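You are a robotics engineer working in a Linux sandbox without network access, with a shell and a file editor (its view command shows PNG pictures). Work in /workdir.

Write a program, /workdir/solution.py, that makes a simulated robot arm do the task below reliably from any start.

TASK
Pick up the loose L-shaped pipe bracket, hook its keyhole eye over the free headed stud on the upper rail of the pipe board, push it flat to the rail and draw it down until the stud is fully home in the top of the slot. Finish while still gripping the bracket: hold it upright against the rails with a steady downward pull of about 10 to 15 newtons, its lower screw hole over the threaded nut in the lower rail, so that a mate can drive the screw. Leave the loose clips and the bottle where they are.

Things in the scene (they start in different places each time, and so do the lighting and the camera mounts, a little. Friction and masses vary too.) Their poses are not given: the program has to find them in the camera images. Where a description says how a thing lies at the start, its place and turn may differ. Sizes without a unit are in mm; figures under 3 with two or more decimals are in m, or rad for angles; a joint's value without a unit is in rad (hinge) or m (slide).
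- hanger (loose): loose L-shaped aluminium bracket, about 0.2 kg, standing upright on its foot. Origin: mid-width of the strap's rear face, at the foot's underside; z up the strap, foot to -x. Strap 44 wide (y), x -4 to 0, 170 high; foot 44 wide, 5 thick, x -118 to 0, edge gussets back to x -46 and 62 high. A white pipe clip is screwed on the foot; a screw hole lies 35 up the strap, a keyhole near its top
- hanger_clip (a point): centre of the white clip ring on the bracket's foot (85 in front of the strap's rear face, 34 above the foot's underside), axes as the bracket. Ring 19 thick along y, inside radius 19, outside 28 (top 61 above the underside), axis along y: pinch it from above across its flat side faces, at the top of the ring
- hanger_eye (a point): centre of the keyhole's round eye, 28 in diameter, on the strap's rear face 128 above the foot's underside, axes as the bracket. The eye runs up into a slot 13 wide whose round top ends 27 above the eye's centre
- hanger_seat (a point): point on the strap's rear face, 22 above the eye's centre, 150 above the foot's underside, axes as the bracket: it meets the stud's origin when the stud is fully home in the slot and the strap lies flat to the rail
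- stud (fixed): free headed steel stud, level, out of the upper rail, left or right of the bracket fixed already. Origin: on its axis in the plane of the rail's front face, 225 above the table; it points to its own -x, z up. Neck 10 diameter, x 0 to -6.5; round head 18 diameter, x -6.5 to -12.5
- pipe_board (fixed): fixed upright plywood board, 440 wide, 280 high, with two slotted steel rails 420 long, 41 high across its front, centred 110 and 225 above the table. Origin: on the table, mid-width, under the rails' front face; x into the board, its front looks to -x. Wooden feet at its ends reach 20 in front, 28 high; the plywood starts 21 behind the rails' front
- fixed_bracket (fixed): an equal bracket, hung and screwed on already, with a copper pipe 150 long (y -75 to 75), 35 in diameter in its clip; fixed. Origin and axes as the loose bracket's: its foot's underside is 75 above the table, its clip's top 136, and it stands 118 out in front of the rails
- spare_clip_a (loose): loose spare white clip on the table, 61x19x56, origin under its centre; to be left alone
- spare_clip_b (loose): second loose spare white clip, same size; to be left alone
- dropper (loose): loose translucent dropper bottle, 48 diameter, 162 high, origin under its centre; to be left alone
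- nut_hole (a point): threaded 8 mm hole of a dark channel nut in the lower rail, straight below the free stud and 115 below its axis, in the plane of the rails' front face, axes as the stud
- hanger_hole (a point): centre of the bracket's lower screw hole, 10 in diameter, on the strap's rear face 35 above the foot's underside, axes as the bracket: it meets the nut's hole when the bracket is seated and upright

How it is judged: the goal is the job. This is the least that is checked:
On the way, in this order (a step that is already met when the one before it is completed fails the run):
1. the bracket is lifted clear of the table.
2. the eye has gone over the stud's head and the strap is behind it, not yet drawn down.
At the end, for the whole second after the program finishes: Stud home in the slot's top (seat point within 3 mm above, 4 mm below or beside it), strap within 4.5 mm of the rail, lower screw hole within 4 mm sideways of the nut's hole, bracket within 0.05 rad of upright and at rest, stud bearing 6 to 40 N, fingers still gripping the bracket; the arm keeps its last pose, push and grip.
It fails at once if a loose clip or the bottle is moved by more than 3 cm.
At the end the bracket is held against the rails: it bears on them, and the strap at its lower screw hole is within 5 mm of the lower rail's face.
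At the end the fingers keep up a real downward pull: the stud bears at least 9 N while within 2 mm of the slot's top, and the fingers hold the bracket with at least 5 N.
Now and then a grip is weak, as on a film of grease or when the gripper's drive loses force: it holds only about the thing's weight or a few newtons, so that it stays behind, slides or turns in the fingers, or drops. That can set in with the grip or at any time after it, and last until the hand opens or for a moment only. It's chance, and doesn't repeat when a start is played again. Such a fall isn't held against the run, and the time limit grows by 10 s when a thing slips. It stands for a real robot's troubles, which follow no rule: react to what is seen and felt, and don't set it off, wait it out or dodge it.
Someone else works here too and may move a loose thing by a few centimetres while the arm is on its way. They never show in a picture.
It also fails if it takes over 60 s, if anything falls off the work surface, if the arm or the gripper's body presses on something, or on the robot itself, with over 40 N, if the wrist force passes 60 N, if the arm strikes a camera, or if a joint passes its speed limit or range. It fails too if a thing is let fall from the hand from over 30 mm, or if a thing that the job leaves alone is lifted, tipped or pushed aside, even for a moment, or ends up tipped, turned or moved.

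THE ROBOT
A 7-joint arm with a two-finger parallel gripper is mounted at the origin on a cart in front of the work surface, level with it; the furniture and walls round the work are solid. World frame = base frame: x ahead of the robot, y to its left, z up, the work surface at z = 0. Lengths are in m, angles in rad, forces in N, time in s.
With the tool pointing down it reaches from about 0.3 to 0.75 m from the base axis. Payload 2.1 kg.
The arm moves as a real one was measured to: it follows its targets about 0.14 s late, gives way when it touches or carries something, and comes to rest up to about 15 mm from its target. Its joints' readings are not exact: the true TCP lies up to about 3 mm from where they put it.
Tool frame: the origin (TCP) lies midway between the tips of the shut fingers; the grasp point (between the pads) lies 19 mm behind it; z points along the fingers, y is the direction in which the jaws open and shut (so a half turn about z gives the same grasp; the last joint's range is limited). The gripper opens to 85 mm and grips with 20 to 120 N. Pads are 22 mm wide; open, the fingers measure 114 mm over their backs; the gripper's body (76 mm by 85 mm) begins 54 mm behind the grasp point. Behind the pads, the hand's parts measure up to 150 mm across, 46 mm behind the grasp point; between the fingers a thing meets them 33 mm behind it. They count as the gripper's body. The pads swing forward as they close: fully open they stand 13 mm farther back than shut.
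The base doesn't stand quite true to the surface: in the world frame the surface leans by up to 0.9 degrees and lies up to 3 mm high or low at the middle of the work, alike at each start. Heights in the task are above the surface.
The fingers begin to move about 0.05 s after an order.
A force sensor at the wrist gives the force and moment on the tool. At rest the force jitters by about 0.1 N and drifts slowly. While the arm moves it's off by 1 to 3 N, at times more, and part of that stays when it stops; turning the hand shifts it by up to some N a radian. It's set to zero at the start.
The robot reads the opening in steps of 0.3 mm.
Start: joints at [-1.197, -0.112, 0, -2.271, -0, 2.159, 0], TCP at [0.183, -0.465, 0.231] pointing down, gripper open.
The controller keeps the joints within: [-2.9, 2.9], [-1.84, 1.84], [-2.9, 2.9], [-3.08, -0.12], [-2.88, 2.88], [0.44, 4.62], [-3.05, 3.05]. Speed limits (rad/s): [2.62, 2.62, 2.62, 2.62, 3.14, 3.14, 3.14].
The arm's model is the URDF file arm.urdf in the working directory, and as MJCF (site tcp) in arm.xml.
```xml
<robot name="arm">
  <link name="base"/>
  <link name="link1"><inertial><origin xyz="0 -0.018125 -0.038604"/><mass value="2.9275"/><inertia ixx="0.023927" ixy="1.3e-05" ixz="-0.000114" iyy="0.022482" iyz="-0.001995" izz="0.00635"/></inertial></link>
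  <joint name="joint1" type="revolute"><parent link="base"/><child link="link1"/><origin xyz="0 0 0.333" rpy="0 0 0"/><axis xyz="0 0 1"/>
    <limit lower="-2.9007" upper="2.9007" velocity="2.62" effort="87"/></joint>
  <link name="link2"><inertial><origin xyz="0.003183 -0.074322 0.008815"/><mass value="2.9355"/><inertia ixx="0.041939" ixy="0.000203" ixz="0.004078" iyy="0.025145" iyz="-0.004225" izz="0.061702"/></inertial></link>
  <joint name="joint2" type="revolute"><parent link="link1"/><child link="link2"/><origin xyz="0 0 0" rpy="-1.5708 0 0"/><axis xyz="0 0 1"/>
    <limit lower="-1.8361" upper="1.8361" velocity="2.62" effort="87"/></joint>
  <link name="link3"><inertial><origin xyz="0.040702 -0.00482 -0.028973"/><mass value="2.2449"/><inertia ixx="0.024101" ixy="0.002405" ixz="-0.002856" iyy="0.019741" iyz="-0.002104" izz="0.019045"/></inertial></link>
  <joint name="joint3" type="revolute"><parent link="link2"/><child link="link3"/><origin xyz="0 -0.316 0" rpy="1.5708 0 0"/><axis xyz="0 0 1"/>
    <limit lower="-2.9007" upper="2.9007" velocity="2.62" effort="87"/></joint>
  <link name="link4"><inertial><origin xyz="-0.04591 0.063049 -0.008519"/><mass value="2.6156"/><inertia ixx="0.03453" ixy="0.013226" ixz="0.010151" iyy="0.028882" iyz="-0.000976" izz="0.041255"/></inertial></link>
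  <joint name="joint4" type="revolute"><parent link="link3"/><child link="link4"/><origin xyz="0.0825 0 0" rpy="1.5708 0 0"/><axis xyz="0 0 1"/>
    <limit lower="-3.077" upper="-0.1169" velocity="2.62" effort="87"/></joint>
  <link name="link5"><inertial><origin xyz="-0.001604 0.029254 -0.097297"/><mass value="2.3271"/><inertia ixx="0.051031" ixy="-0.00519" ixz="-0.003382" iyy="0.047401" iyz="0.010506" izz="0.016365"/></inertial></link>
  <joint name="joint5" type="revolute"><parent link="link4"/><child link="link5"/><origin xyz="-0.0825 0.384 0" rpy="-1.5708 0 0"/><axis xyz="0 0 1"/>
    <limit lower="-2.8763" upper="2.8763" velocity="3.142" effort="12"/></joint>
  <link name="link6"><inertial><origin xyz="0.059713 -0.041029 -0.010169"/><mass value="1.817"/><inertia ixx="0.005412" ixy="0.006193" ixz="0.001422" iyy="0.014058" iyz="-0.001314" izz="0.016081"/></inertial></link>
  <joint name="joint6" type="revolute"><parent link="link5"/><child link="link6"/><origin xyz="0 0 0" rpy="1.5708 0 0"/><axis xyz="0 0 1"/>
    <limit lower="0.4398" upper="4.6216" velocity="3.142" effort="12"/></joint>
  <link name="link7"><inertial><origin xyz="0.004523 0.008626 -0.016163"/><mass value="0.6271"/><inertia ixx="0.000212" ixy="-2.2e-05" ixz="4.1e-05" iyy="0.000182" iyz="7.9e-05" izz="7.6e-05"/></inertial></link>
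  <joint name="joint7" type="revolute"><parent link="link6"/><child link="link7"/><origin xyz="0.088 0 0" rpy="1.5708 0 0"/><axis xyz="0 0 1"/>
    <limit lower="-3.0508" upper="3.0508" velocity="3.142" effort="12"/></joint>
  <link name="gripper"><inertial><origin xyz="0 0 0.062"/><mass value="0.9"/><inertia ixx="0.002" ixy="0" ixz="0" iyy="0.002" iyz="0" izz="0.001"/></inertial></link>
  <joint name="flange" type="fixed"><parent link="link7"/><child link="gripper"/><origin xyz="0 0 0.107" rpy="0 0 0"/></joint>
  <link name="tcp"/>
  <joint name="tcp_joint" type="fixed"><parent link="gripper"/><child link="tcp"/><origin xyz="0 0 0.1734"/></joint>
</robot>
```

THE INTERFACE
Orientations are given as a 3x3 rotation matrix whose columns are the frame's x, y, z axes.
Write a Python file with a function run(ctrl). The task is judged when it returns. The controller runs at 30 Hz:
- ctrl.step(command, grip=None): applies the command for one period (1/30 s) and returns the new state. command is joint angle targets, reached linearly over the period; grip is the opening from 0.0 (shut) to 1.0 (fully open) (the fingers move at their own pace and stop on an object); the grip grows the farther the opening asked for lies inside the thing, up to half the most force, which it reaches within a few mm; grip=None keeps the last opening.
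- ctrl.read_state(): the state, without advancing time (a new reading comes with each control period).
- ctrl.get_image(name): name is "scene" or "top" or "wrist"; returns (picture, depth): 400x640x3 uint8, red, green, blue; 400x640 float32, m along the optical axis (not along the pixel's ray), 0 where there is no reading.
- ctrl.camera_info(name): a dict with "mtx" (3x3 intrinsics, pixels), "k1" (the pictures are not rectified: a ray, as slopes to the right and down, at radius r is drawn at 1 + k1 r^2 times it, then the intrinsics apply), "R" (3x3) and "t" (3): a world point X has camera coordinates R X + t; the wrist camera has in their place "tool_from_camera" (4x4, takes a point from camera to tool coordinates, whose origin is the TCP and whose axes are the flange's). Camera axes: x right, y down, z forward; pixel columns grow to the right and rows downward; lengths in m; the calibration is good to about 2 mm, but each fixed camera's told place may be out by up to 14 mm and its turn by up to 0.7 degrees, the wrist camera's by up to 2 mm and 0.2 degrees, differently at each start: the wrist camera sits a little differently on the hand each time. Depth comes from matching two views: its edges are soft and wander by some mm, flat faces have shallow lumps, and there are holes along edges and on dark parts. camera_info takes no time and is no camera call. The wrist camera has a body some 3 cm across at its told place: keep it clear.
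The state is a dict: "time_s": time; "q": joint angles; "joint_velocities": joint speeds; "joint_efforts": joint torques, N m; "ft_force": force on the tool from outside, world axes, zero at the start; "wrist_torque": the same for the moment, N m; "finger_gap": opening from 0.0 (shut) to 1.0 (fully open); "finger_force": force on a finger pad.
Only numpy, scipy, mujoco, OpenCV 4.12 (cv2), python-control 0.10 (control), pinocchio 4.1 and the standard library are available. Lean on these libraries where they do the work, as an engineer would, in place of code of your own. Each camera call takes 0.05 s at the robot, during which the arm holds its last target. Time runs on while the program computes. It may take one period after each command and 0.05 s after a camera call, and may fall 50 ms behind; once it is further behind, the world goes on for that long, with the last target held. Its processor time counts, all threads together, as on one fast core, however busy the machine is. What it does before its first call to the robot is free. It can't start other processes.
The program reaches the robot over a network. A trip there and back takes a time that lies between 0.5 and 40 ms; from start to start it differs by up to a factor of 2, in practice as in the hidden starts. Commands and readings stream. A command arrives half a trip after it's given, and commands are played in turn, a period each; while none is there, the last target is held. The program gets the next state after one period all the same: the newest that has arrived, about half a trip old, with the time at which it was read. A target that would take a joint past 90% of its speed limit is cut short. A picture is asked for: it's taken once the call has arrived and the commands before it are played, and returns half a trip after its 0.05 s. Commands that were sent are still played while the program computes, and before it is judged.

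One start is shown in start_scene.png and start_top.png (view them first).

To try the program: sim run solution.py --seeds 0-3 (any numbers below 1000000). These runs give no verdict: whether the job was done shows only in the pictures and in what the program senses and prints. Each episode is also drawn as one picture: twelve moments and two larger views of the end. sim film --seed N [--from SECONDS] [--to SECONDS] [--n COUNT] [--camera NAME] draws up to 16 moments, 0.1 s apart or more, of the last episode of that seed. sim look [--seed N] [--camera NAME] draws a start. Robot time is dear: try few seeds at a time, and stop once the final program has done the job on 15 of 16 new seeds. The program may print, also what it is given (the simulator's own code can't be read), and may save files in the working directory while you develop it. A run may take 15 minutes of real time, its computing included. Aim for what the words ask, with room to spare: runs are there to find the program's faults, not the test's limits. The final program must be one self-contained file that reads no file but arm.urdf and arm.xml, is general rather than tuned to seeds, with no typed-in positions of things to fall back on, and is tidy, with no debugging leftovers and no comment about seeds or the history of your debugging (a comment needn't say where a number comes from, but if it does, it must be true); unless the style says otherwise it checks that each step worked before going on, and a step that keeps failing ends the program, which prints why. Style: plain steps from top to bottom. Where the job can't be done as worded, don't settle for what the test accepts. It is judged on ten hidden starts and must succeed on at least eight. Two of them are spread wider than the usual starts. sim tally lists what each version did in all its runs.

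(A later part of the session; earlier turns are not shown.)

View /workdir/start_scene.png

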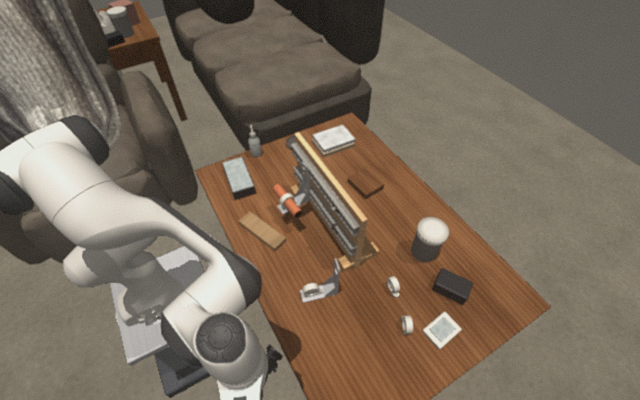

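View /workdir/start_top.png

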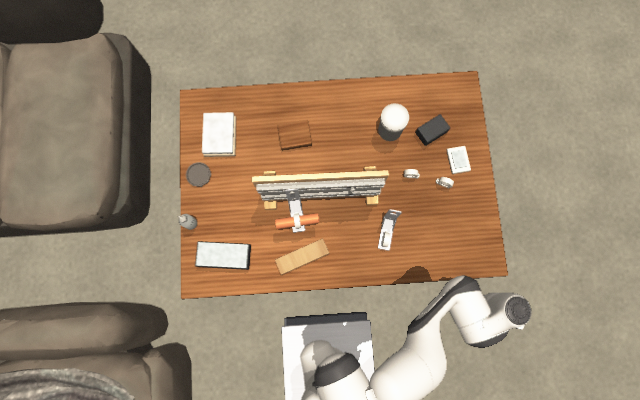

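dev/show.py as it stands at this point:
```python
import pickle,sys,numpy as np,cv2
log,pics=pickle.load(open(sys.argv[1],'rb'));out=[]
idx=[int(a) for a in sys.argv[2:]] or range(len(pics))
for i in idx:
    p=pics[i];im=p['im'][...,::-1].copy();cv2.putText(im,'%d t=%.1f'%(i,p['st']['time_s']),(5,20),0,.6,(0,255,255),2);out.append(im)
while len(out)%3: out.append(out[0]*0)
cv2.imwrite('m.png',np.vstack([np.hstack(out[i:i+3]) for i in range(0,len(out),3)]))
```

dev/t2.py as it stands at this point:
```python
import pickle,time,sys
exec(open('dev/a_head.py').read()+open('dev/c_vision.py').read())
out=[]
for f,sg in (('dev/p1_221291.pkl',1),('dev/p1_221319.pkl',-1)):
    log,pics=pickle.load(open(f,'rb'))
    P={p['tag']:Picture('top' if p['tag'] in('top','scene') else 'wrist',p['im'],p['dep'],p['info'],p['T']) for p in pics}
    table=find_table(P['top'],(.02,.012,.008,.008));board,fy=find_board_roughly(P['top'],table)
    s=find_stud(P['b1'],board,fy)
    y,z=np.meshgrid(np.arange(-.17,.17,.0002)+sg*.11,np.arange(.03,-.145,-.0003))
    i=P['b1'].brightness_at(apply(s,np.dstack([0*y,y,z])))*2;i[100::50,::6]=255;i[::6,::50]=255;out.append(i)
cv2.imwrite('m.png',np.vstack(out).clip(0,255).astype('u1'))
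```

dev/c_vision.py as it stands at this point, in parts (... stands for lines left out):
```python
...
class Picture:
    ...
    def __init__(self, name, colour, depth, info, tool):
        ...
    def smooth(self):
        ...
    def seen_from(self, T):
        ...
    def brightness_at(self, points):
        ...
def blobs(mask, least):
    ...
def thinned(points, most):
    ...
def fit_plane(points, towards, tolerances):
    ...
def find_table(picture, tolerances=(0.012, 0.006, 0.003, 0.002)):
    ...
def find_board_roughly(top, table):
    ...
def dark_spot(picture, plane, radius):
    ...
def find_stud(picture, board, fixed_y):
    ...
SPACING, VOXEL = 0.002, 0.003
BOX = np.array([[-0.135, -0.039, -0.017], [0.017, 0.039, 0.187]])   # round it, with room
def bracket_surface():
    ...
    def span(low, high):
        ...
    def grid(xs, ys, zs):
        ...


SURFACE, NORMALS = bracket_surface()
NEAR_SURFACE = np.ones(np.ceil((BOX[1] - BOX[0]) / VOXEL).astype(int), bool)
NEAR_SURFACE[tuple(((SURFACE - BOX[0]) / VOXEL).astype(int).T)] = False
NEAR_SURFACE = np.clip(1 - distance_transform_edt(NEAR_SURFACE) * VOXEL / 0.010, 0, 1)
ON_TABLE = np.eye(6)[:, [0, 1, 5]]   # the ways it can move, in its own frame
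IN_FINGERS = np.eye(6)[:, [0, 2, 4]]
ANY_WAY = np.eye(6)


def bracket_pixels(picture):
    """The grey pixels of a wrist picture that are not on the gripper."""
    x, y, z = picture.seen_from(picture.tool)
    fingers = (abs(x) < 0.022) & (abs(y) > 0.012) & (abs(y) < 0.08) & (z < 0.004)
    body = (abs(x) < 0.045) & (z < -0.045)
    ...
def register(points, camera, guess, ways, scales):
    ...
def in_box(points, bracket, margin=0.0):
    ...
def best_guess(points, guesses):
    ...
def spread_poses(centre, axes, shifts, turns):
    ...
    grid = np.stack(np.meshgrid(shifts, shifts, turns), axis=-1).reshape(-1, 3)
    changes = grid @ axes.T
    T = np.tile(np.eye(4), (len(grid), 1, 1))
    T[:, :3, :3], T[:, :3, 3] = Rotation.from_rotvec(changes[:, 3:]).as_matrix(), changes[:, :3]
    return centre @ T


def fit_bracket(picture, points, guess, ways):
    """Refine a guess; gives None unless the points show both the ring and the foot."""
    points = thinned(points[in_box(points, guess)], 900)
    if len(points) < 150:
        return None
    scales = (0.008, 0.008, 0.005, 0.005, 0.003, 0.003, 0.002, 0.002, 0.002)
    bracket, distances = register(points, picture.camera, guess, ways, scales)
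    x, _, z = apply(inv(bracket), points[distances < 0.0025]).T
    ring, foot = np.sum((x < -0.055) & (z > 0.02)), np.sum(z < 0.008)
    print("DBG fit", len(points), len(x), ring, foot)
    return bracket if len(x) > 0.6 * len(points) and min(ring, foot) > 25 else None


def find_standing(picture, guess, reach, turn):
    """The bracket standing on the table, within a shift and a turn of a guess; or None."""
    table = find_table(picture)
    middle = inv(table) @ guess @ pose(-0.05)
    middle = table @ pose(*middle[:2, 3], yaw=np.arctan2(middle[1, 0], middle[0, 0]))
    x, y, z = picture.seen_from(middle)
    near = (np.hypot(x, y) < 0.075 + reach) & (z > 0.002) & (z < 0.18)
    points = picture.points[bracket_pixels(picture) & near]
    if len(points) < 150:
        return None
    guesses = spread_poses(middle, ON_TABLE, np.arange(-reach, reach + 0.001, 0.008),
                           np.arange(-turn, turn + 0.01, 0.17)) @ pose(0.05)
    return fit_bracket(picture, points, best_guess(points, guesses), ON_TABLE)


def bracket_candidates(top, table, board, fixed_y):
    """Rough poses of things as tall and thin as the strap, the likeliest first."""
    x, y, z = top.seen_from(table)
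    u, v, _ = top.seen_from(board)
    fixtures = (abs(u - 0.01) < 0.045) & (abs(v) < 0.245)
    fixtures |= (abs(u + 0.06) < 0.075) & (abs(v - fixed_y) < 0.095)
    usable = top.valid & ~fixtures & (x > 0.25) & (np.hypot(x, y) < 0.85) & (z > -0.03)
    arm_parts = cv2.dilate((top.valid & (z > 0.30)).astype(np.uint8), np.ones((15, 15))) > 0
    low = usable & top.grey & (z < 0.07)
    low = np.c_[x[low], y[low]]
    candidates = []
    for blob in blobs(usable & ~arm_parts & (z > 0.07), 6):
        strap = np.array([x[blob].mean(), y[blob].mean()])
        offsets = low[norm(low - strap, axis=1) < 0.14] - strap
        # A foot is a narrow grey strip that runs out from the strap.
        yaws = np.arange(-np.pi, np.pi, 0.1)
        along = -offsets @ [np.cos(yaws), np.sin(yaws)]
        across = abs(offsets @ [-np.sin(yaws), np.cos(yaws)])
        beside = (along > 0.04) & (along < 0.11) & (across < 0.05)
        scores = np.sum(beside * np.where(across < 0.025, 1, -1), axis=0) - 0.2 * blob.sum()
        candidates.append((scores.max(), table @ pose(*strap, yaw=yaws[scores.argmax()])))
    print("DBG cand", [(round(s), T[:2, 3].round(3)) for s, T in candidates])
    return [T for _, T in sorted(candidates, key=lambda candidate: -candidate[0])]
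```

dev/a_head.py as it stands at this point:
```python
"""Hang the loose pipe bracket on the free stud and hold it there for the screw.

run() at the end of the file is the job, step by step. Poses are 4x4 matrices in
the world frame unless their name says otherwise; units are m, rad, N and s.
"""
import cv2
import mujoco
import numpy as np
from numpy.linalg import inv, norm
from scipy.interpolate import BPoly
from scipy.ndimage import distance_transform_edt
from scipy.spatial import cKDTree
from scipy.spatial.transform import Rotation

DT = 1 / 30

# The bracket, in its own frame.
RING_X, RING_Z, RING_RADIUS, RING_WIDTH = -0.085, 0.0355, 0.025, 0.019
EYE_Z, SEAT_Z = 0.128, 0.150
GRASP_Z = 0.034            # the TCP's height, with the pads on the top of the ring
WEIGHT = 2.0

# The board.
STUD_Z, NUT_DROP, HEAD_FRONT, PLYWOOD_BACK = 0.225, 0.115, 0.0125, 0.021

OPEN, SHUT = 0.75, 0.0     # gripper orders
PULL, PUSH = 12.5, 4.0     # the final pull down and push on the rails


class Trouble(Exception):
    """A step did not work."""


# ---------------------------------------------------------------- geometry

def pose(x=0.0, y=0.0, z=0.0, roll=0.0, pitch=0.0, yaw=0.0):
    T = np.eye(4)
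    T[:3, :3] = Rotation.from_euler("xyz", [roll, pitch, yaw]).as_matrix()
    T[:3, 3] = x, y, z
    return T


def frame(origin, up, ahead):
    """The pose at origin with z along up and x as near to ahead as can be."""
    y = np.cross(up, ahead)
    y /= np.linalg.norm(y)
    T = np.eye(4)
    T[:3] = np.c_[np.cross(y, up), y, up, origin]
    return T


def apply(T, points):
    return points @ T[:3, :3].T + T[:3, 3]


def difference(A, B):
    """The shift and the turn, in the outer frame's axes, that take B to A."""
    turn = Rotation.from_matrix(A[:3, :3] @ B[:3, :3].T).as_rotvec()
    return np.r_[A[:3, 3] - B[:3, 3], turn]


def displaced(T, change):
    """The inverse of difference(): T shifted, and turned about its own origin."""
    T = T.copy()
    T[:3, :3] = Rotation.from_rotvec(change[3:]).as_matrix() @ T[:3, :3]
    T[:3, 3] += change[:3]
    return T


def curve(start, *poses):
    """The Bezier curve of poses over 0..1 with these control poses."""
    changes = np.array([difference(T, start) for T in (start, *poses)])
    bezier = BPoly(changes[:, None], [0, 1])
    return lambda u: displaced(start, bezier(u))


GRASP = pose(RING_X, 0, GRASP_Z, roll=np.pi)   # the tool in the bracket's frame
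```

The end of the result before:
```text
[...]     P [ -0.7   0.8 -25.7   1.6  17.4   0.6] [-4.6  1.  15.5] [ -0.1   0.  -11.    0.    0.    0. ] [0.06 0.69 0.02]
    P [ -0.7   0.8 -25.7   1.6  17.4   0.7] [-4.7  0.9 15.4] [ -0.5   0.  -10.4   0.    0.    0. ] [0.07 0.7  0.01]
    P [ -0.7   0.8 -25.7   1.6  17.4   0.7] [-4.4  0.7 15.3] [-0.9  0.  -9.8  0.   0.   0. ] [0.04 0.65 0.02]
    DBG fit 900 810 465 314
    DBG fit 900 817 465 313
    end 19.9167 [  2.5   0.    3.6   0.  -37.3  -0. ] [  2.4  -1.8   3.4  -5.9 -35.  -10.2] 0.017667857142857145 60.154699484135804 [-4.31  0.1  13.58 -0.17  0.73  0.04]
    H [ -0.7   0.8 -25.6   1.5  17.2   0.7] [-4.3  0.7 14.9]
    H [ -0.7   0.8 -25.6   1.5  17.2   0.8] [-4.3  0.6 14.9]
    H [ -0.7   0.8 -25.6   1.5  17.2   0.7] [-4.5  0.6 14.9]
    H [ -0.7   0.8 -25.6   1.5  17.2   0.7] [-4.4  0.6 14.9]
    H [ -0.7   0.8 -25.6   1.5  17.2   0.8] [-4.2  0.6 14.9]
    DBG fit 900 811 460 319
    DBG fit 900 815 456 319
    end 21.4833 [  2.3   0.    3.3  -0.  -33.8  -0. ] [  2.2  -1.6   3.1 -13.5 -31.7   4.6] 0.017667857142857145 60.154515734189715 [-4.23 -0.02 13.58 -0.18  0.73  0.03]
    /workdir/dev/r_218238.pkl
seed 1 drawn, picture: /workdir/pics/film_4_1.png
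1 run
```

```bash
cd /workdir; python3 dev/show.py dev/r_218238.pkl 1 2 3 4 5 6 7 8 9
```

View /workdir/m.png

View /workdir/pics/film_4_1.png

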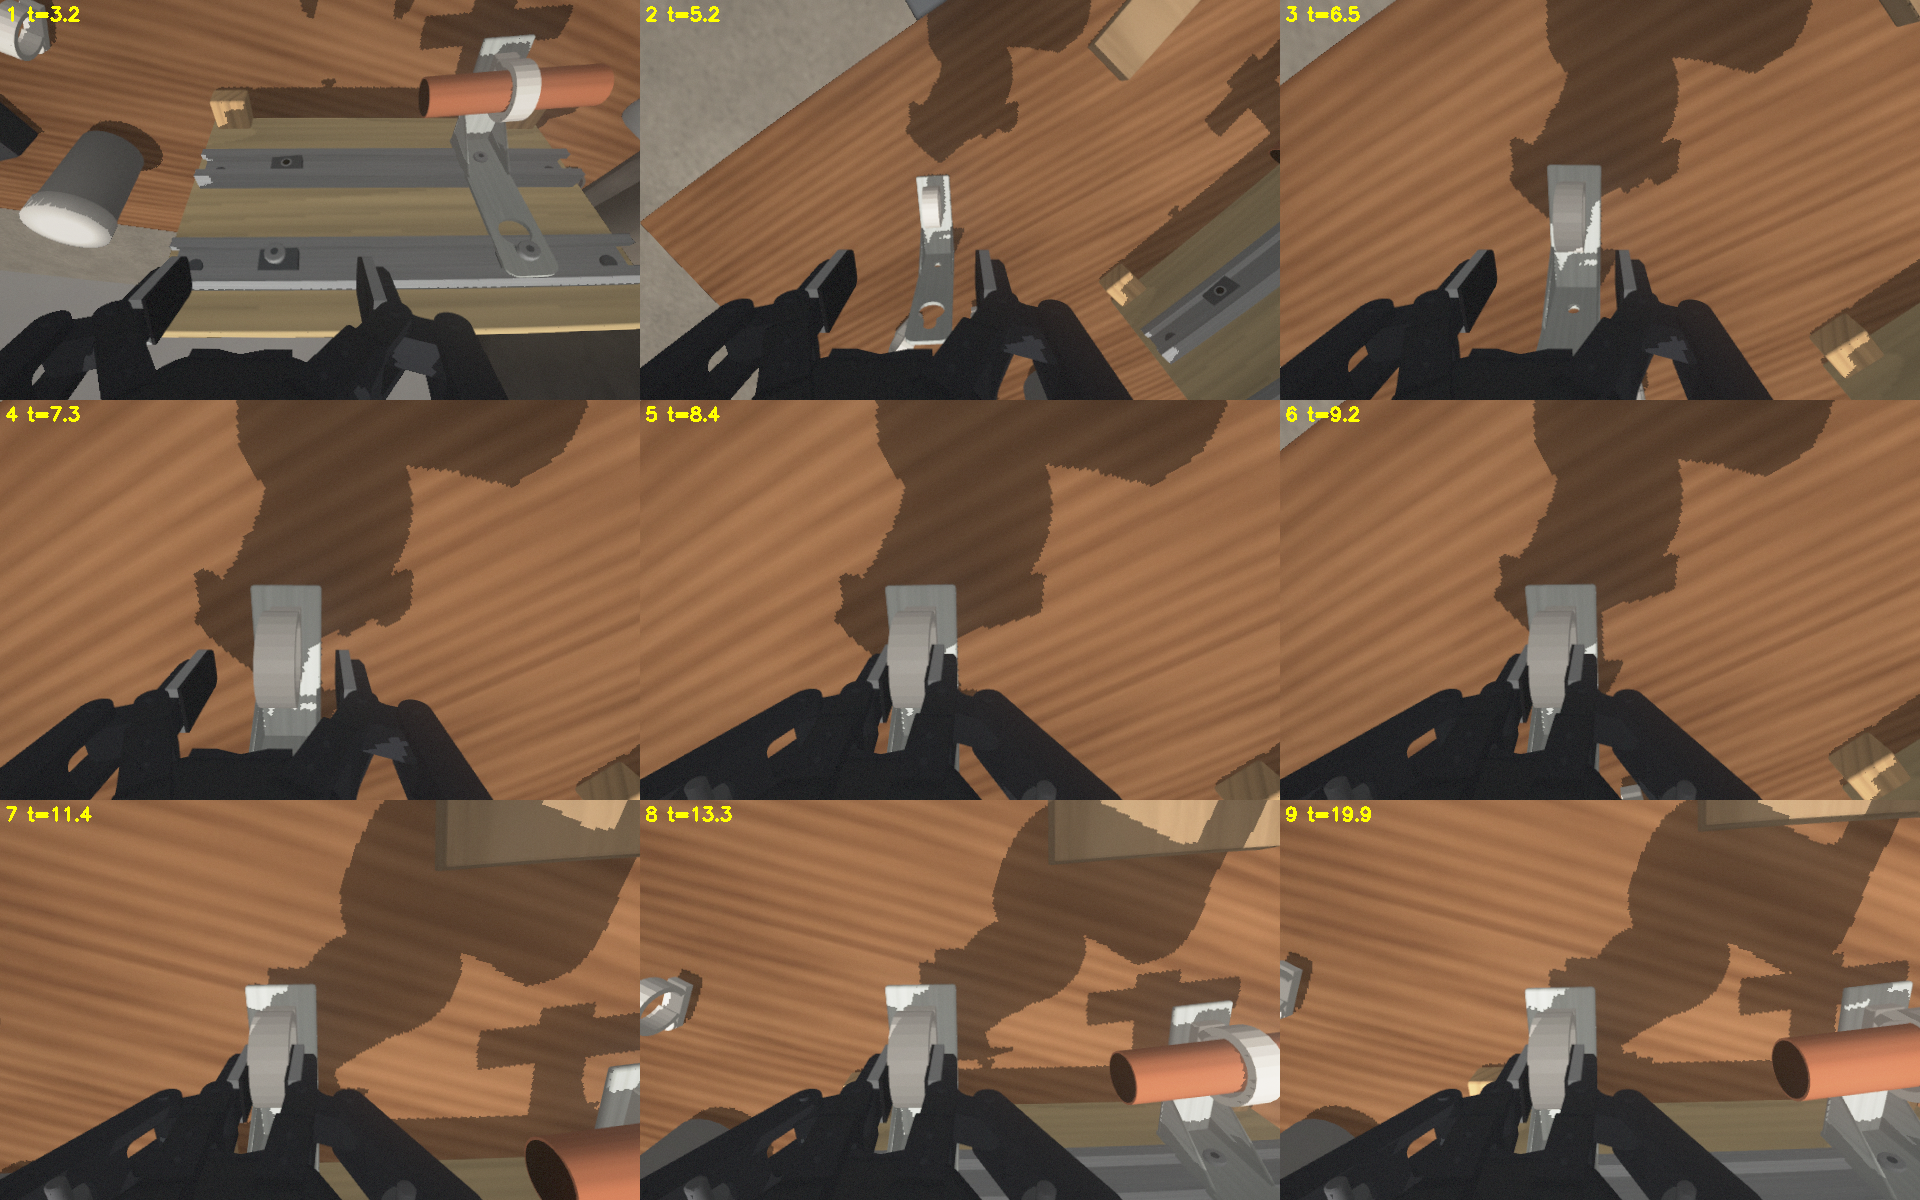

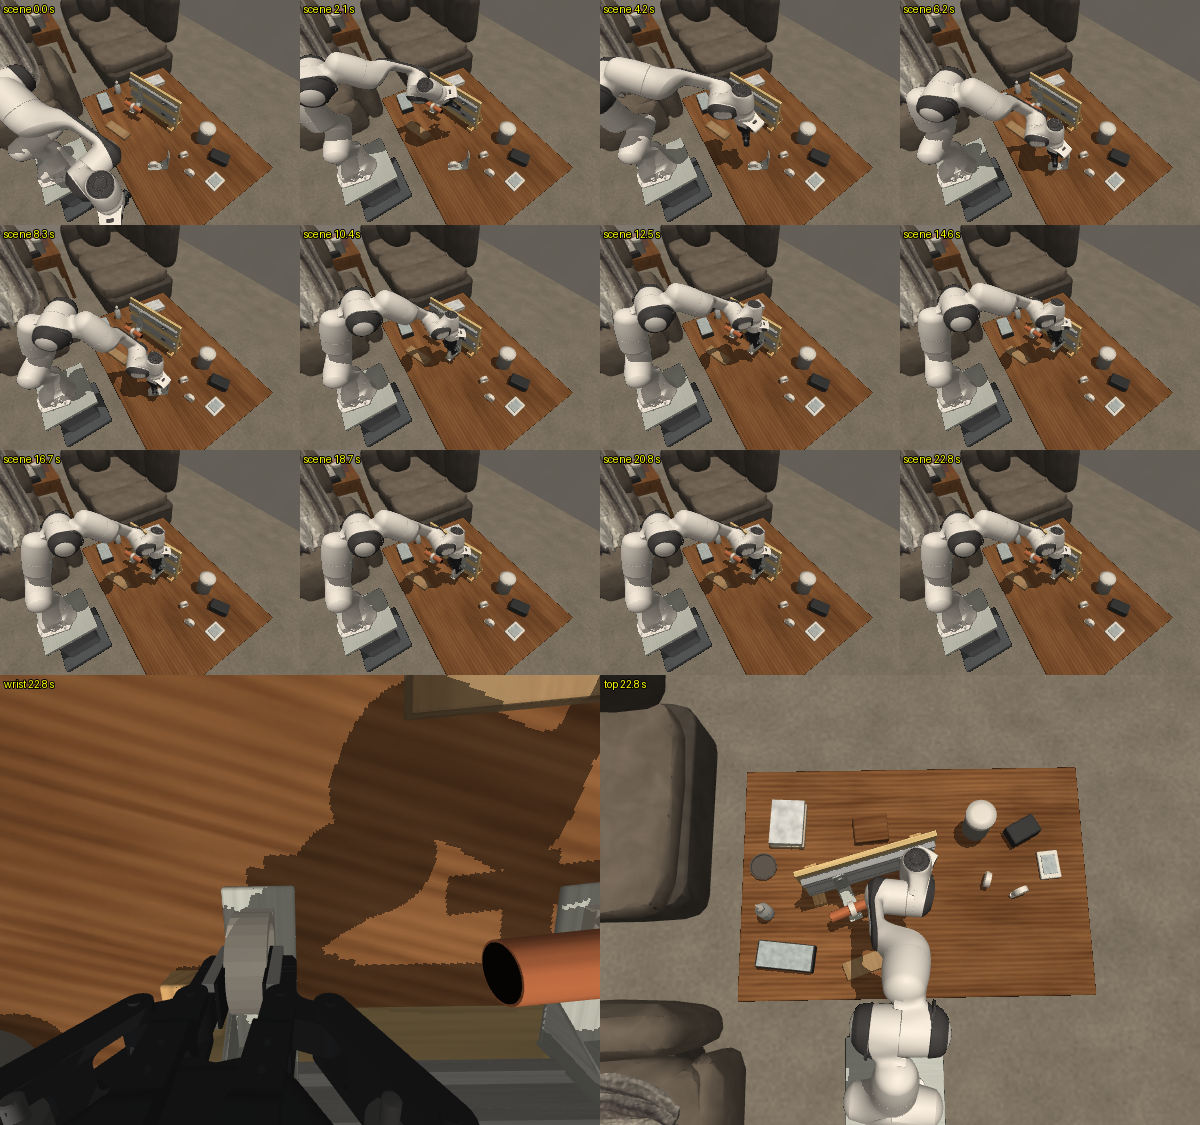

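```bash
cd /workdir; python3 - <<'E'
s=open('dev/c_vision.py').read()
s=s.replace("IN_FINGERS = np.eye(6)[:, [0, 2, 4]]\n","IN_FINGERS = np.eye(6)[:, [0, 2, 4]]\nBETWEEN_PADS = np.eye(6)[:, [0, 1, 2, 4]]   # y takes up the error in the camera's place\n")
a=s.index("def fit_bracket");b=s.index("def find_standing")
s=s[:a]+'''def fit_bracket(picture, points, guess, ways):
    """Refine a guess; gives None unless the points show both the ring and the foot."""
    points = thinned(points[in_box(points, guess)], 900)
    if len(points) < 150:
        return None
    scales = (0.008, 0.008, 0.005, 0.005, 0.003, 0.003, 0.002, 0.002, 0.002)
    bracket, distances = register(points, picture.camera, guess, ways, scales)
    x, _, z = apply(inv(bracket), points[distances < 0.0025]).T
    ring, foot = np.sum((x < -0.055) & (z > 0.012)), np.sum(z < 0.008)
    print("DBG fit", len(points), len(x), ring, foot)
    return bracket if len(x) > 0.65 * len(points) and min(ring, foot) > 20 else None


'''+s[b:]
s=s.replace("best_guess(points, guesses), ON_TABLE)","best_guess(points, guesses), ANY_WAY)")
s=s.replace('''def bracket_candidates''','''def find_upright_in(picture, guess, turns, ways):
    """The bracket in the plane of a guess, slid or turned about its ring; or None."""
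    ring = pose(RING_X, 0, RING_Z)
    x, y, z = picture.seen_from(guess @ ring)
    points = picture.points[bracket_pixels(picture) & (abs(y) < 0.03) & (np.hypot(x, z) < 0.11)]
    if len(points) < 150:
        return None
    guesses = spread_poses(guess @ ring, IN_FINGERS, np.arange(-0.035, 0.036, 0.005), turns)
    return fit_bracket(picture, points, best_guess(points, guesses @ inv(ring)), ways)


def clutter_in(picture, bracket, margin):
    """Points on the things that stand on the table, other than near the bracket."""
    height = picture.seen_from(find_table(picture))[2]
    beyond_fingers = picture.seen_from(picture.tool)[2] > 0.01
    beyond_fingers |= picture.depth > 0.2
    points = picture.points[::2, ::2][(picture.smooth() & beyond_fingers & (height > 0.006))[::2, ::2]]
    return points[~in_box(points, bracket, margin)]


def bracket_candidates''').replace("find_upright_in","find_in_plane")
open('dev/c_vision.py','w').write(s)
s=open('dev/a_head.py').read()
s=s.replace("OPEN, SHUT = 0.75","OPEN, SHUT = 0.6").replace("12.5, 4.0 ","13.0, 3.5 ")
open('dev/a_head.py','w').write(s)
E
cat > dev/d_job.py <<'E'
# ---------------------------------------------------------------- the steps

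def sh(T): return np.round(difference(T,np.eye(4))*1e3,1) # DBG


def fly_to(arm, goal):
    """Go to a pose high over the table, on an arc that passes above the board."""
    def above(T):
        return pose(z=max(0.37 - T[2, 3], 0.0)) @ T

    if arm.target[2, 3] < 0.2:
        arm.move(pose(z=0.2 - arm.target[2, 3]) @ arm.target)
    arm.move(above(arm.target), above(goal), goal, speed=0.38)
    arm.settle(0.004)


def look_for_stud(arm, board, fixed_y):
    """Look at the free side of the board from close by; gives the stud and the picture."""
    for offset in (0.11, 0.15, 0.05):
        y = -np.sign(fixed_y) * offset - 0.015
        fly_to(arm, board @ pose(-0.075, y, 0.27, pitch=-0.6) @ pose(roll=np.pi))
        picture = arm.look()
        try:
            return find_stud(picture, board, fixed_y), picture
        except Trouble as trouble:
            print(f"looking again: {trouble}")
    raise Trouble("the free stud was not found")


def look_for_bracket(arm, guesses):
    """Look down at each likely place; gives the bracket and the picture."""
    for guess in guesses[:3]:
        x, y, z = (guess @ pose(-0.05))[:3, 3]
        fly_to(arm, pose(x, y, z, yaw=np.arctan2(y, x)) @ pose(-0.06, 0, 0.30, roll=np.pi))
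        picture = arm.look()
        bracket = find_standing(picture, guess, 0.08, np.pi)
        if bracket is not None:
            return bracket, picture
    raise Trouble("no bracket is seen standing on the table")


def close_fingers(arm):
    """Pinch the ring; gives the bracket's pose in the tool's frame."""
    arm.grip = SHUT
    for _ in range(round(1.5 / DT)):
        arm.wait(DT)
        if arm.state["finger_force"] > 40:
            break
    arm.wait(0.15)
    if not gripping(arm):
        raise Trouble("the fingers did not get a firm hold of the ring")
    held = see_held(arm)
    if held is None or slipped(held, inv(GRASP), 0.006, 0.1):
        raise Trouble("the bracket does not sit right in the fingers")
    return held


def open_fingers(arm):
    arm.grip = OPEN
    for _ in range(round(1.0 / DT)):
        arm.wait(DT)
        if arm.state["finger_gap"] > OPEN - 0.05:
            return


def ring_between_pads(arm):
    return abs(arm.gap() - RING_WIDTH) < 0.005


def gripping(arm):
    return ring_between_pads(arm) and arm.state["finger_force"] > 25


def see_held(arm):
    """The bracket's pose in the tool's frame as the wrist camera sees it, or None."""
    picture = arm.look()
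    bracket = find_in_plane(picture, picture.tool @ inv(GRASP), np.arange(-0.4, 1.7, 0.1),
                            BETWEEN_PADS)
    print("DBG held %.1f" % arm.state["time_s"], None if bracket is None else sh(GRASP @ inv(picture.tool) @ bracket @ GRASP @ pose(roll=np.pi)) - sh(GRASP @ pose(roll=np.pi)), round(arm.state["finger_force"]))
    return None if bracket is None else inv(picture.tool) @ bracket


def slipped(held, before, shift=0.003, turn=0.06):
    change = difference(held @ GRASP, before @ GRASP)
    return norm(change[:3]) > shift or norm(change[3:]) > turn


def check_held(arm, before):
    """Make sure that the bracket has stayed put in the fingers; gives its pose in them."""
    held = see_held(arm)
    if held is None or slipped(held, before) or not gripping(arm):
        raise Trouble("the bracket slipped in the fingers")
    return held


def move_held(arm, *poses, speed):
    if not arm.move(*poses, speed=speed, stop=lambda: not gripping(arm)):
        raise Trouble("the grip failed on the way")


def grasp(arm, bracket):
    """Come down over the ring, looking again on the way in case it has been moved."""
    arm.grip = OPEN
    over = bracket @ pose(z=0.06) @ GRASP
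    arm.move(pose(z=0.12) @ over, over, speed=0.25)
    for _ in range(6):
        arm.settle(0.0015)
        bracket = find_standing(arm.look(), bracket, 0.056, 0.68)
        if bracket is None:
            raise Trouble("the bracket is no longer where it was")
        miss = difference(inv(bracket) @ arm.tool(), GRASP)
        print("DBG miss %.1f" % arm.state["time_s"], (miss*1e3).round(1))
        if norm(miss[:3]) < 0.003 and norm(miss[3:]) < 0.05:
            return bracket, close_fingers(arm)
        if norm(miss[:2]) > 0.010 or norm(miss[3:]) > 0.15:
            if miss[2] < 0.04:
                arm.move(pose(z=0.06 - miss[2]) @ arm.target)
            arm.move(bracket @ pose(z=0.06) @ GRASP)
            continue
        arm.tare()
        if not arm.move(bracket @ GRASP, speed=0.08, stop=lambda: arm.force(bracket)[2] > 6):
            raise Trouble("the fingers met something on the way down")
    raise Trouble("the hand did not get lined up with the ring")


def plan_carry(bracket, stud, clutter):
    """Control poses for the bracket on a low, clear way to the foot of the board."""
    floor = stud @ pose(z=-STUD_Z)
    x0, y0, _ = (inv(floor) @ bracket)[:3, 3]
    clutter = thinned(clutter, 8000)
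    options = []
    for standoff in (0.04, 0.10, 0.16, 0.22, 0.28):
        poses = [bracket, floor @ pose(min(x0, -standoff), y0), floor @ pose(-standoff),
                 floor @ pose(-0.04)]
        path, height = curve(*poses), 0.02
        for u in np.linspace(0, 1, 20):
            x, y, z = apply(inv(path(u)), clutter).T
            below_bracket = (x > -0.133) & (x < 0.015) & (abs(y) < 0.04)
            below_hand = (x > -0.19) & (x < -0.035) & (abs(y) < 0.085)
            height = np.r_[height, z[below_bracket] + 0.02, z[below_hand] - 0.06].max()
        options.append((height + 0.05 * standoff, height, poses))
    _, height, poses = min(options, key=lambda option: option[0])
    print("DBG carry", [round(o[1], 3) for o in options], round(height, 3))
    if height > 0.22:
        raise Trouble("there is no clear way to the stud")
    return [T @ pose(z=height) for T in poses]


def carry(arm, held, poses):
    """Lift the bracket and take it along the planned way."""
    move_held(arm, poses[0] @ inv(held), speed=0.1)
    arm.settle(0.003)
    check_held(arm, held)
    move_held(arm, *[T @ inv(held) for T in poses[1:]], speed=0.22)
    arm.settle(0.003)
    return check_held(arm, held)


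def hook_on(arm, stud, held):
    """Pass the eye over the stud's head and push the strap to the rail."""
    def eye_at(x, y, z):
        # The strap leans in a little, so that its top is first to reach the rails.
        return stud @ pose(x, y, z, pitch=0.01) @ pose(z=-EYE_Z) @ inv(held)

    def pressing():
        return arm.force(stud)[0] < -PUSH

    gripped = held
    for y, z in ((0, 0), (0.004, 0), (-0.004, 0), (0, 0.004), (0, -0.004)):
        move_held(arm, eye_at(-0.022, y, z), speed=0.1)
        arm.settle()
        held = check_held(arm, gripped)
        arm.tare()
        touched = not arm.move(eye_at(0.006, y, z), speed=0.018, stop=pressing)
        held = see_held(arm)
        if held is None:
            raise Trouble("the bracket slipped at the stud")
        eye = (inv(stud) @ arm.tool() @ held @ pose(z=EYE_Z))[:3, 3]
        print("DBG eye %.1f" % arm.state["time_s"], (eye*1e3).round(1), touched, arm.force(stud).round(1))
        if eye[0] > -0.005 and abs(eye[1]) < 0.008 and -0.027 < eye[2] < 0.008:
            return held
        arm.move(stud @ pose(-0.018) @ inv(stud) @ arm.target)
        if not touched:
            raise Trouble("the bracket slipped at the stud")
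        gripped = held = check_held(arm, held)
        print("the eye missed the stud's head")
    raise Trouble("the eye does not go over the stud's head")


def put_down(arm, table):
    """Stand the bracket on the table if it is in the hand; gives where to look for it."""
    arm.restart()
    arm.wait(0.3)
    held = see_held(arm) if ring_between_pads(arm) else None
    bracket = arm.tool() @ (inv(GRASP) if held is None else held)
    heel = inv(table) @ bracket
    lean = np.arctan2(-heel[2, 0], heel[2, 2])
    upright = table @ pose(*heel[:2, 3], yaw=np.arctan2(-heel[0, 1], heel[1, 1]))
    if ring_between_pads(arm):
        def landed():
            return arm.force(table)[2] > 8

        def hand_at(pitch):
            # The hand keeps its attitude while the bracket turns about the pads.
            pivot = pose(RING_X, 0, RING_Z + RING_RADIUS)
            shift = (upright @ pose(z=-0.001, pitch=pitch) @ pivot - bracket @ pivot)[:3, 3]
            return pose(*shift) @ start

        start = arm.tool()
        arm.tare()
        arm.move(hand_at(lean), speed=0.07, stop=landed)
        if lean > 0.03:
            arm.move(*[hand_at(lean * part) for part in (0.75, 0.5, 0.25, 0)], speed=0.05, stop=landed)
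    open_fingers(arm)
    return upright


def draw_down(arm, stud, held):
    """Slide the strap down the rail until the slot's top meets the stud, then pull.

    Gives True if the pull is reached and stays with the arm's targets held fixed.
    """
    axes = np.kron(np.eye(2), stud[:3, :3])
    home = stud @ pose(z=-SEAT_Z) @ inv(held)
    wrench = np.array([0.5 * PUSH, 0, 0, 0, 0, 0])

    def press(descent, free):
        # Keep the push on the rails, and let the slot guide the bracket sideways.
        force = arm.force(stud)
        wrench[0] += 1.5 * DT * (PUSH + force[0])
        sideways = 0.003 * (force[1] - np.clip(force[1], -1, 1))
        target = displaced(arm.target, axes @ [0, sideways, -descent, 0, 0, 0] * DT)
        arm.step(target, axes @ wrench, axes * free @ axes.T)

    def sunk():
        return difference(home, arm.tool())[:3] @ stud[:3, 2] > 0.008

    def pull_error(samples):
        return PULL + WEIGHT - arm.force(stud, samples)[2]

    for _ in range(round(3.5 / DT)):
        if arm.force(stud)[2] > 6 or sunk():
            break
        press(0.016, free=[1, 0, 0, 0, 0, 0])
    if arm.force(stud)[2] < 4:
        return False

    wrench[2] = -6
    for _ in range(round(5 / DT)):
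        if sunk() or not gripping(arm):
            return False
        if abs(pull_error(8)) < 0.6 and abs(pull_error(2)) < 0.6:
            break
        wrench[2] -= 2 * DT * pull_error(2)
        press(0, free=[1, 0, 1, 0, 0, 0])

    for _ in range(round(0.5 / DT)):
        arm.send()
        if sunk():
            return False
    print("DBG pull %.1f" % arm.state["time_s"], arm.force(stud, 8).round(1), wrench.round(1))
    return abs(pull_error(8)) < 2


def seat_offset(arm, stud, held):
    """How far the bracket is from hanging upright with the stud home, in the stud's frame."""
    return difference(inv(stud) @ arm.tool() @ held @ pose(z=SEAT_Z), np.eye(4))


def is_home(offset):
    return offset[0] > -0.0055 and norm(offset[1:3]) < 0.004 and norm(offset[3:5]) < 0.04


def regrip(arm, stud):
    """Let the bracket hang on the stud and take a fresh hold of it."""
    open_fingers(arm)
    arm.move(stud @ pose(z=-SEAT_Z) @ GRASP)
    arm.settle()
    bracket = find_in_plane(arm.look(), stud @ pose(z=-SEAT_Z), [-0.1, 0, 0.1], BETWEEN_PADS)
    if bracket is None:
        raise Trouble("the bracket is not hanging on the stud")
    arm.move(bracket @ GRASP)
    arm.settle()
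    arm.tare()
    # Tared as if the hand bore the bracket's weight, as it did before hooking on.
    arm.zero[2] -= WEIGHT
    return close_fingers(arm)


def seat(arm, stud, held):
    """Draw the bracket home and leave the arm pulling on it."""
    for _ in range(4):
        pulling = draw_down(arm, stud, held)
        if not pulling:
            arm.restart()
            arm.wait(0.2)
        held = see_held(arm)
        offset = None if held is None else seat_offset(arm, stud, held)
        print("DBG seat", pulling, None if held is None else (offset*1e3).round(1))
        if pulling and held is not None and is_home(offset):
            for _ in range(3):
                arm.send()
            if gripping(arm) and arm.force(stud)[2] > PULL + WEIGHT - 3:
                return
        arm.restart()
        if held is not None and offset[2] > 0.006 and gripping(arm):
            print("the strap caught on the way down")
            arm.move(stud @ pose(0.001, pitch=0.02) @ pose(z=-EYE_Z) @ inv(held))
        else:
            print("the pull did not hold: taking a fresh grip")
            held = regrip(arm, stud)
    raise Trouble("the bracket does not stay home on the stud")


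def hang_bracket(arm):
    # 1. Find the board and the likely places of the bracket from above.
    start = arm.target
    top = arm.look("top")
    table = find_table(top, (0.02, 0.012, 0.008, 0.008))
    board, fixed_y = find_board_roughly(top, table)
    guesses = bracket_candidates(top, table, board, fixed_y)
    if not guesses:
        raise Trouble("the bracket is not in the top camera's picture")

    # 2. Measure the free stud with the wrist camera.
    stud, picture = look_for_stud(arm, board, fixed_y)
    clutter = clutter_in(picture, guesses[0], 0.05)
    table = stud @ pose(z=-STUD_Z)

    for _ in range(4):
        try:
            # 3. Find the bracket and pinch its ring.
            bracket, picture = look_for_bracket(arm, guesses)
            table = find_table(picture)
            nearby = clutter_in(picture, bracket, 0.005)
            bracket, held = grasp(arm, bracket)

            # 4. Carry it to the board and hook it over the stud.
            held = carry(arm, held, plan_carry(bracket, stud, np.r_[clutter, nearby]))
            held = hook_on(arm, stud, held)

            # 5. Draw it home and hold it there.
            seat(arm, stud, held)
            return
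        except Trouble as trouble:
            print(f"starting over: {trouble}")
            guesses = [put_down(arm, table)]
    raise Trouble("four tries in a row went wrong")


def run(ctrl):
    arm = Arm(ctrl)
    try:
        hang_bracket(arm)
    except Trouble as trouble:
        print(f"stopped: {trouble}")
    else:
        print("done: the bracket is home on the stud and held for the screw")
E
cat dev/[a-d]_*.py dev/rec.py > dev/try.py; sim run dev/try.py --seeds 2-5
```

```text
seed 2: ran (18.45 s, 0.45 s of it while the program computed)
  peaks (forces smoothed over 0.04 s; joint_speed as a share of its limit): {'wrist_N': 13.85, 'joint_speed': 0.72}; upsets: ['hanger was moved 19 mm at 5.2 s']
  printed:
    DBG cand [(9, array([0.264, 0.754])), (-22, array([0.583, 0.357])), (217, array([ 0.543, -0.308])), (-3, array([ 0.703, -0.047])), (49, array([ 0.69 , -0.227])), (-2, array([0.712, 0.105]))]
    DBG stud 1 302 [-11.73 226.39   0.    -0.5    1.5    1.     0.24   0.38   3.39] [-0.0023 -0.0132  0.9999]
    DBG fit 900 841 151 372
    DBG fit 900 891 220 391
    DBG miss 5.8 [-13.9  12.7  59.3  -5.7  -0.8  -9.2]
    DBG fit 900 888 199 378
    DBG miss 6.5 [ 0.4  0.2 60.5 -1.8 -3.5 -3.3]
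    DBG fit 900 890 348 481
    DBG miss 7.5 [ 0.3  0.1 -0.1  4.3  3.5 -3. ]
    DBG fit 900 842 437 360
    DBG held 8.0 [-0.3  0.3 -0.1  0.  -3.4  0. ] 59
    DBG carry [np.float64(0.02), np.float64(0.02), np.float64(0.02), np.float64(0.02), np.float64(0.02)] 0.02
    DBG fit 900 869 462 367
    DBG held 8.8 [-0.3  0.4  0.   0.   2.6  0. ] 59
    DBG fit 900 866 463 363
    DBG held 11.0 [-0.4  0.3  0.1  0.   3.5  0. ] 59
    DBG fit 900 860 472 345
    DBG held 12.0 [-0.4  0.2  0.   0.   1.3  0. ] 59
    DBG fit 900 850 470 342
    DBG held 13.3 [  0.    0.1   0.    0.  -14.1   0. ] 59
    DBG eye 13.3 [ 0.1 -0.1  0. ] True [-3.7  0.  -0.5]
    DBG pull 17.0 [-3.3  0.1 14.5] [  1.4   0.  -15.5   0.    0.    0. ]
    DBG fit 900 844 472 337
    DBG held 17.0 [  0.3  -0.1   0.1   0.  -28.4  -0. ] 60
    DBG seat True [ -2.2  -0.4  -1.5   0.9 -15.3   0.1]
    done: the bracket is home on the stud and held for the screw
    /workdir/dev/r_219848.pkl
seed 3: ran (28.42 s, 0.86 s of it while the program computed)
  peaks (forces smoothed over 0.04 s; joint_speed as a share of its limit): {'wrist_N': 13.66, 'joint_speed': 0.64}; upsets: ['hanger was moved 25 mm at 5.2 s']
  printed:
    DBG cand [(-4, array([0.258, 0.759])), (26, array([0.545, 0.402])), (218, array([ 0.528, -0.29 ])), (-3, array([ 0.768, -0.097])), (-3, array([0.745, 0.081])), (-2, array([ 0.77 , -0.056])), (10, array([0.722, 0.237]))]
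    DBG stud 1 273 [-11.95 227.85  -0.25   0.75   1.25   1.25   0.2    0.33   2.69] [-0.0051 -0.0097  0.9999]
    DBG fit 900 868 107 346
    DBG fit 900 887 211 424
    DBG miss 6.4 [ 20.8 -15.9  58.6  -3.2  -0.   -2.2]
    DBG fit 900 890 204 398
    DBG miss 7.2 [-0.2  0.2 60.4 -2.7 -2.   8.7]
    DBG fit 900 887 353 487
    DBG miss 8.2 [ 0.3  0.1 -0.4  4.8  4.  -3.9]
    DBG fit 900 827 438 357
    DBG held 8.7 [-0.7 -0.   0.2  0.  -6.6 -0. ] 59
    DBG carry [np.float64(0.02), np.float64(0.02), np.float64(0.02), np.float64(0.02), np.float64(0.02)] 0.02
    DBG fit 900 854 463 356
    DBG held 9.5 [-0.8  0.1  0.2  0.   4.3  0. ] 59
    starting over: the grip failed on the way
    DBG fit 900 831 416 324
    DBG held 10.3 [ -8.2  -0.7   1.2   0.  269.1   0. ] 59
    DBG fit 900 861 136 343
    DBG fit 900 890 200 398
    DBG miss 16.2 [ 1.2 -0.7 58.6 -3.1 -6.3 10. ]
    DBG fit 900 889 363 479
    DBG miss 17.2 [  0.7  -0.   -0.1  -2.5   3.8 -11.3]
    DBG fit 900 837 448 355
    DBG held 17.7 [-0.8  0.2  0.2  0.  -7.2  0. ] 59
    DBG carry [np.float64(0.02), np.float64(0.02), np.float64(0.02), np.float64(0.02), np.float64(0.02)] 0.02
    DBG fit 900 856 475 344
    DBG held 18.5 [-0.9  0.6  0.2  0.   3.8  0. ] 59
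    DBG fit 900 856 474 345
    DBG held 20.6 [-1.   0.2  0.1  0.   1.  -0. ] 59
    DBG fit 900 857 479 337
    DBG held 22.3 [-0.9  0.2  0.1  0.   2.6 -0. ] 59
    DBG fit 900 854 475 346
    DBG held 23.6 [ -0.5   0.1   0.1   0.  -17.   -0. ] 59
    DBG eye 23.6 [-0.9 -0.3  0.4] True [-4.5  0.8  0.4]
    DBG pull 26.9 [-3.6  1.1 14.8] [  0.8   0.  -13.5   0.    0.    0. ]
    DBG fit 900 836 468 335
    DBG held 27.0 [ -0.3  -0.2   0.2   0.  -30.4   0. ] 60
    DBG seat True [ -3.3  -0.1   0.3   1.3 -16.1   0.7]
    done: the bracket is home on the stud and held for the screw
    /workdir/dev/r_220003.pkl
seed 4: ran (17.39 s, 0.27 s of it while the program computed)
  peaks (forces smoothed over 0.04 s; joint_speed as a share of its limit): {'wrist_N': 13.81, 'joint_speed': 0.71}
  printed:
    DBG cand [(-22, array([0.579, 0.365])), (-6, array([ 0.798, -0.281])), (-5, array([0.256, 0.778])), (221, array([ 0.523, -0.249])), (-3, array([0.74 , 0.189])), (-3, array([0.727, 0.092])), (-2, array([0.725, 0.002]))]
    DBG stud 1 304 [-12.19 226.78  -0.25   0.5    1.25   1.     0.19   0.25   4.22] [-0.0043 -0.0089  1.    ]
    DBG fit 900 866 144 311
    DBG fit 900 892 216 420
    DBG miss 6.0 [ 0.5 -0.  58.6 -1.1  0.4 -5. ]
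    DBG fit 900 887 376 486
    DBG miss 7.0 [  1.1   0.5  -0.    0.2   1.4 -19.7]
    DBG fit 900 817 445 346
    DBG held 7.5 [-1.1  0.3  0.   0.  -1.5  0. ] 59
    DBG carry [np.float64(0.02), np.float64(0.02), np.float64(0.02), np.float64(0.02), np.float64(0.02)] 0.02
    DBG fit 900 848 477 345
    DBG held 8.2 [-1.1  0.3  0.   0.   4.   0. ] 59
    DBG fit 900 864 495 339
    DBG held 10.3 [-1.2  0.4  0.   0.   5.1 -0. ] 59
    DBG fit 900 856 469 356
    DBG held 11.4 [-1.3  0.6 -0.1  0.   9.1  0. ] 59
    DBG fit 900 855 490 342
    DBG held 12.6 [ -0.8   0.2   0.    0.  -10.7   0. ] 59
    DBG eye 12.6 [-2.  -0.4  0.1] True [-4.   0.1 -0.1]
    DBG pull 15.9 [-3.7  1.2 14.9] [  1.2   0.  -13.5   0.    0.    0. ]
    DBG fit 900 855 492 331
    DBG held 16.0 [ -0.6   0.2   0.    0.  -23.   -0. ] 60
    DBG seat True [ -4.3   0.1  -0.5   0.4 -14.5   1.4]
    done: the bracket is home on the stud and held for the screw
    /workdir/dev/r_219849.pkl
seed 5: ran (21.32 s, 0.29 s of it while the program computed)
  peaks (forces smoothed over 0.04 s; joint_speed as a share of its limit): {'wrist_N': 13.05, 'joint_speed': 0.61}
  printed:
    DBG cand [(-35, array([0.26 , 0.764])), (-21, array([0.586, 0.347])), (213, array([ 0.545, -0.263])), (-7, array([ 0.756, -0.029])), (-4, array([ 0.759, -0.156])), (-1, array([ 0.761, -0.088]))]
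    DBG stud 1 347 [-12.03 227.05  -0.25   0.25   1.25   1.25   0.24   0.37   3.41] [-0.0026 -0.0129  0.9999]
    DBG fit 900 877 109 319
    DBG fit 900 890 214 415
    DBG miss 7.9 [  0.9   1.3  59.1   0.5  -3.2 -23.3]
    DBG fit 900 888 371 499
    DBG miss 8.9 [ 0.8  1.  -0.4 -4.3  3.  -3.3]
    DBG fit 900 843 458 357
    DBG held 9.4 [-0.8 -0.1  0.2  0.  -4.   0. ] 59
    DBG carry [np.float64(0.157), np.float64(0.155), np.float64(0.137), np.float64(0.042), np.float64(0.042)] 0.042
    DBG fit 900 858 485 346
    DBG held 10.2 [-1.   0.3  0.3  0.   7.9  0. ] 59
    DBG fit 900 868 492 350
    DBG held 13.3 [-1.   0.   0.3  0.   5.9  0. ] 59
    DBG fit 900 866 494 347
    DBG held 15.0 [-0.9  0.3  0.2  0.   7.4  0. ] 59
    DBG fit 900 859 495 335
    DBG held 16.2 [ -0.6   0.2   0.2   0.  -10.3  -0. ] 59
    DBG eye 16.2 [-1.6  0.  -0.1] True [-3.6 -0.2  0.5]
    DBG pull 19.9 [-3.1 -0.1 14.7] [  1.5   0.  -15.1   0.    0.    0. ]
    DBG fit 900 862 486 355
    DBG held 19.9 [ -0.2   0.2   0.3   0.  -24.1  -0. ] 60
    DBG seat True [ -3.9  -0.2   0.2  -0.9 -15.1   0.3]
    done: the bracket is home on the stud and held for the screw
    /workdir/dev/r_219854.pkl
seed 2 drawn, picture: /workdir/pics/film_8_2.png
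seed 3 drawn, picture: /workdir/pics/film_8_3.png
seed 4 drawn, picture: /workdir/pics/film_8_4.png
seed 5 drawn, picture: /workdir/pics/film_8_5.png
4 run
```

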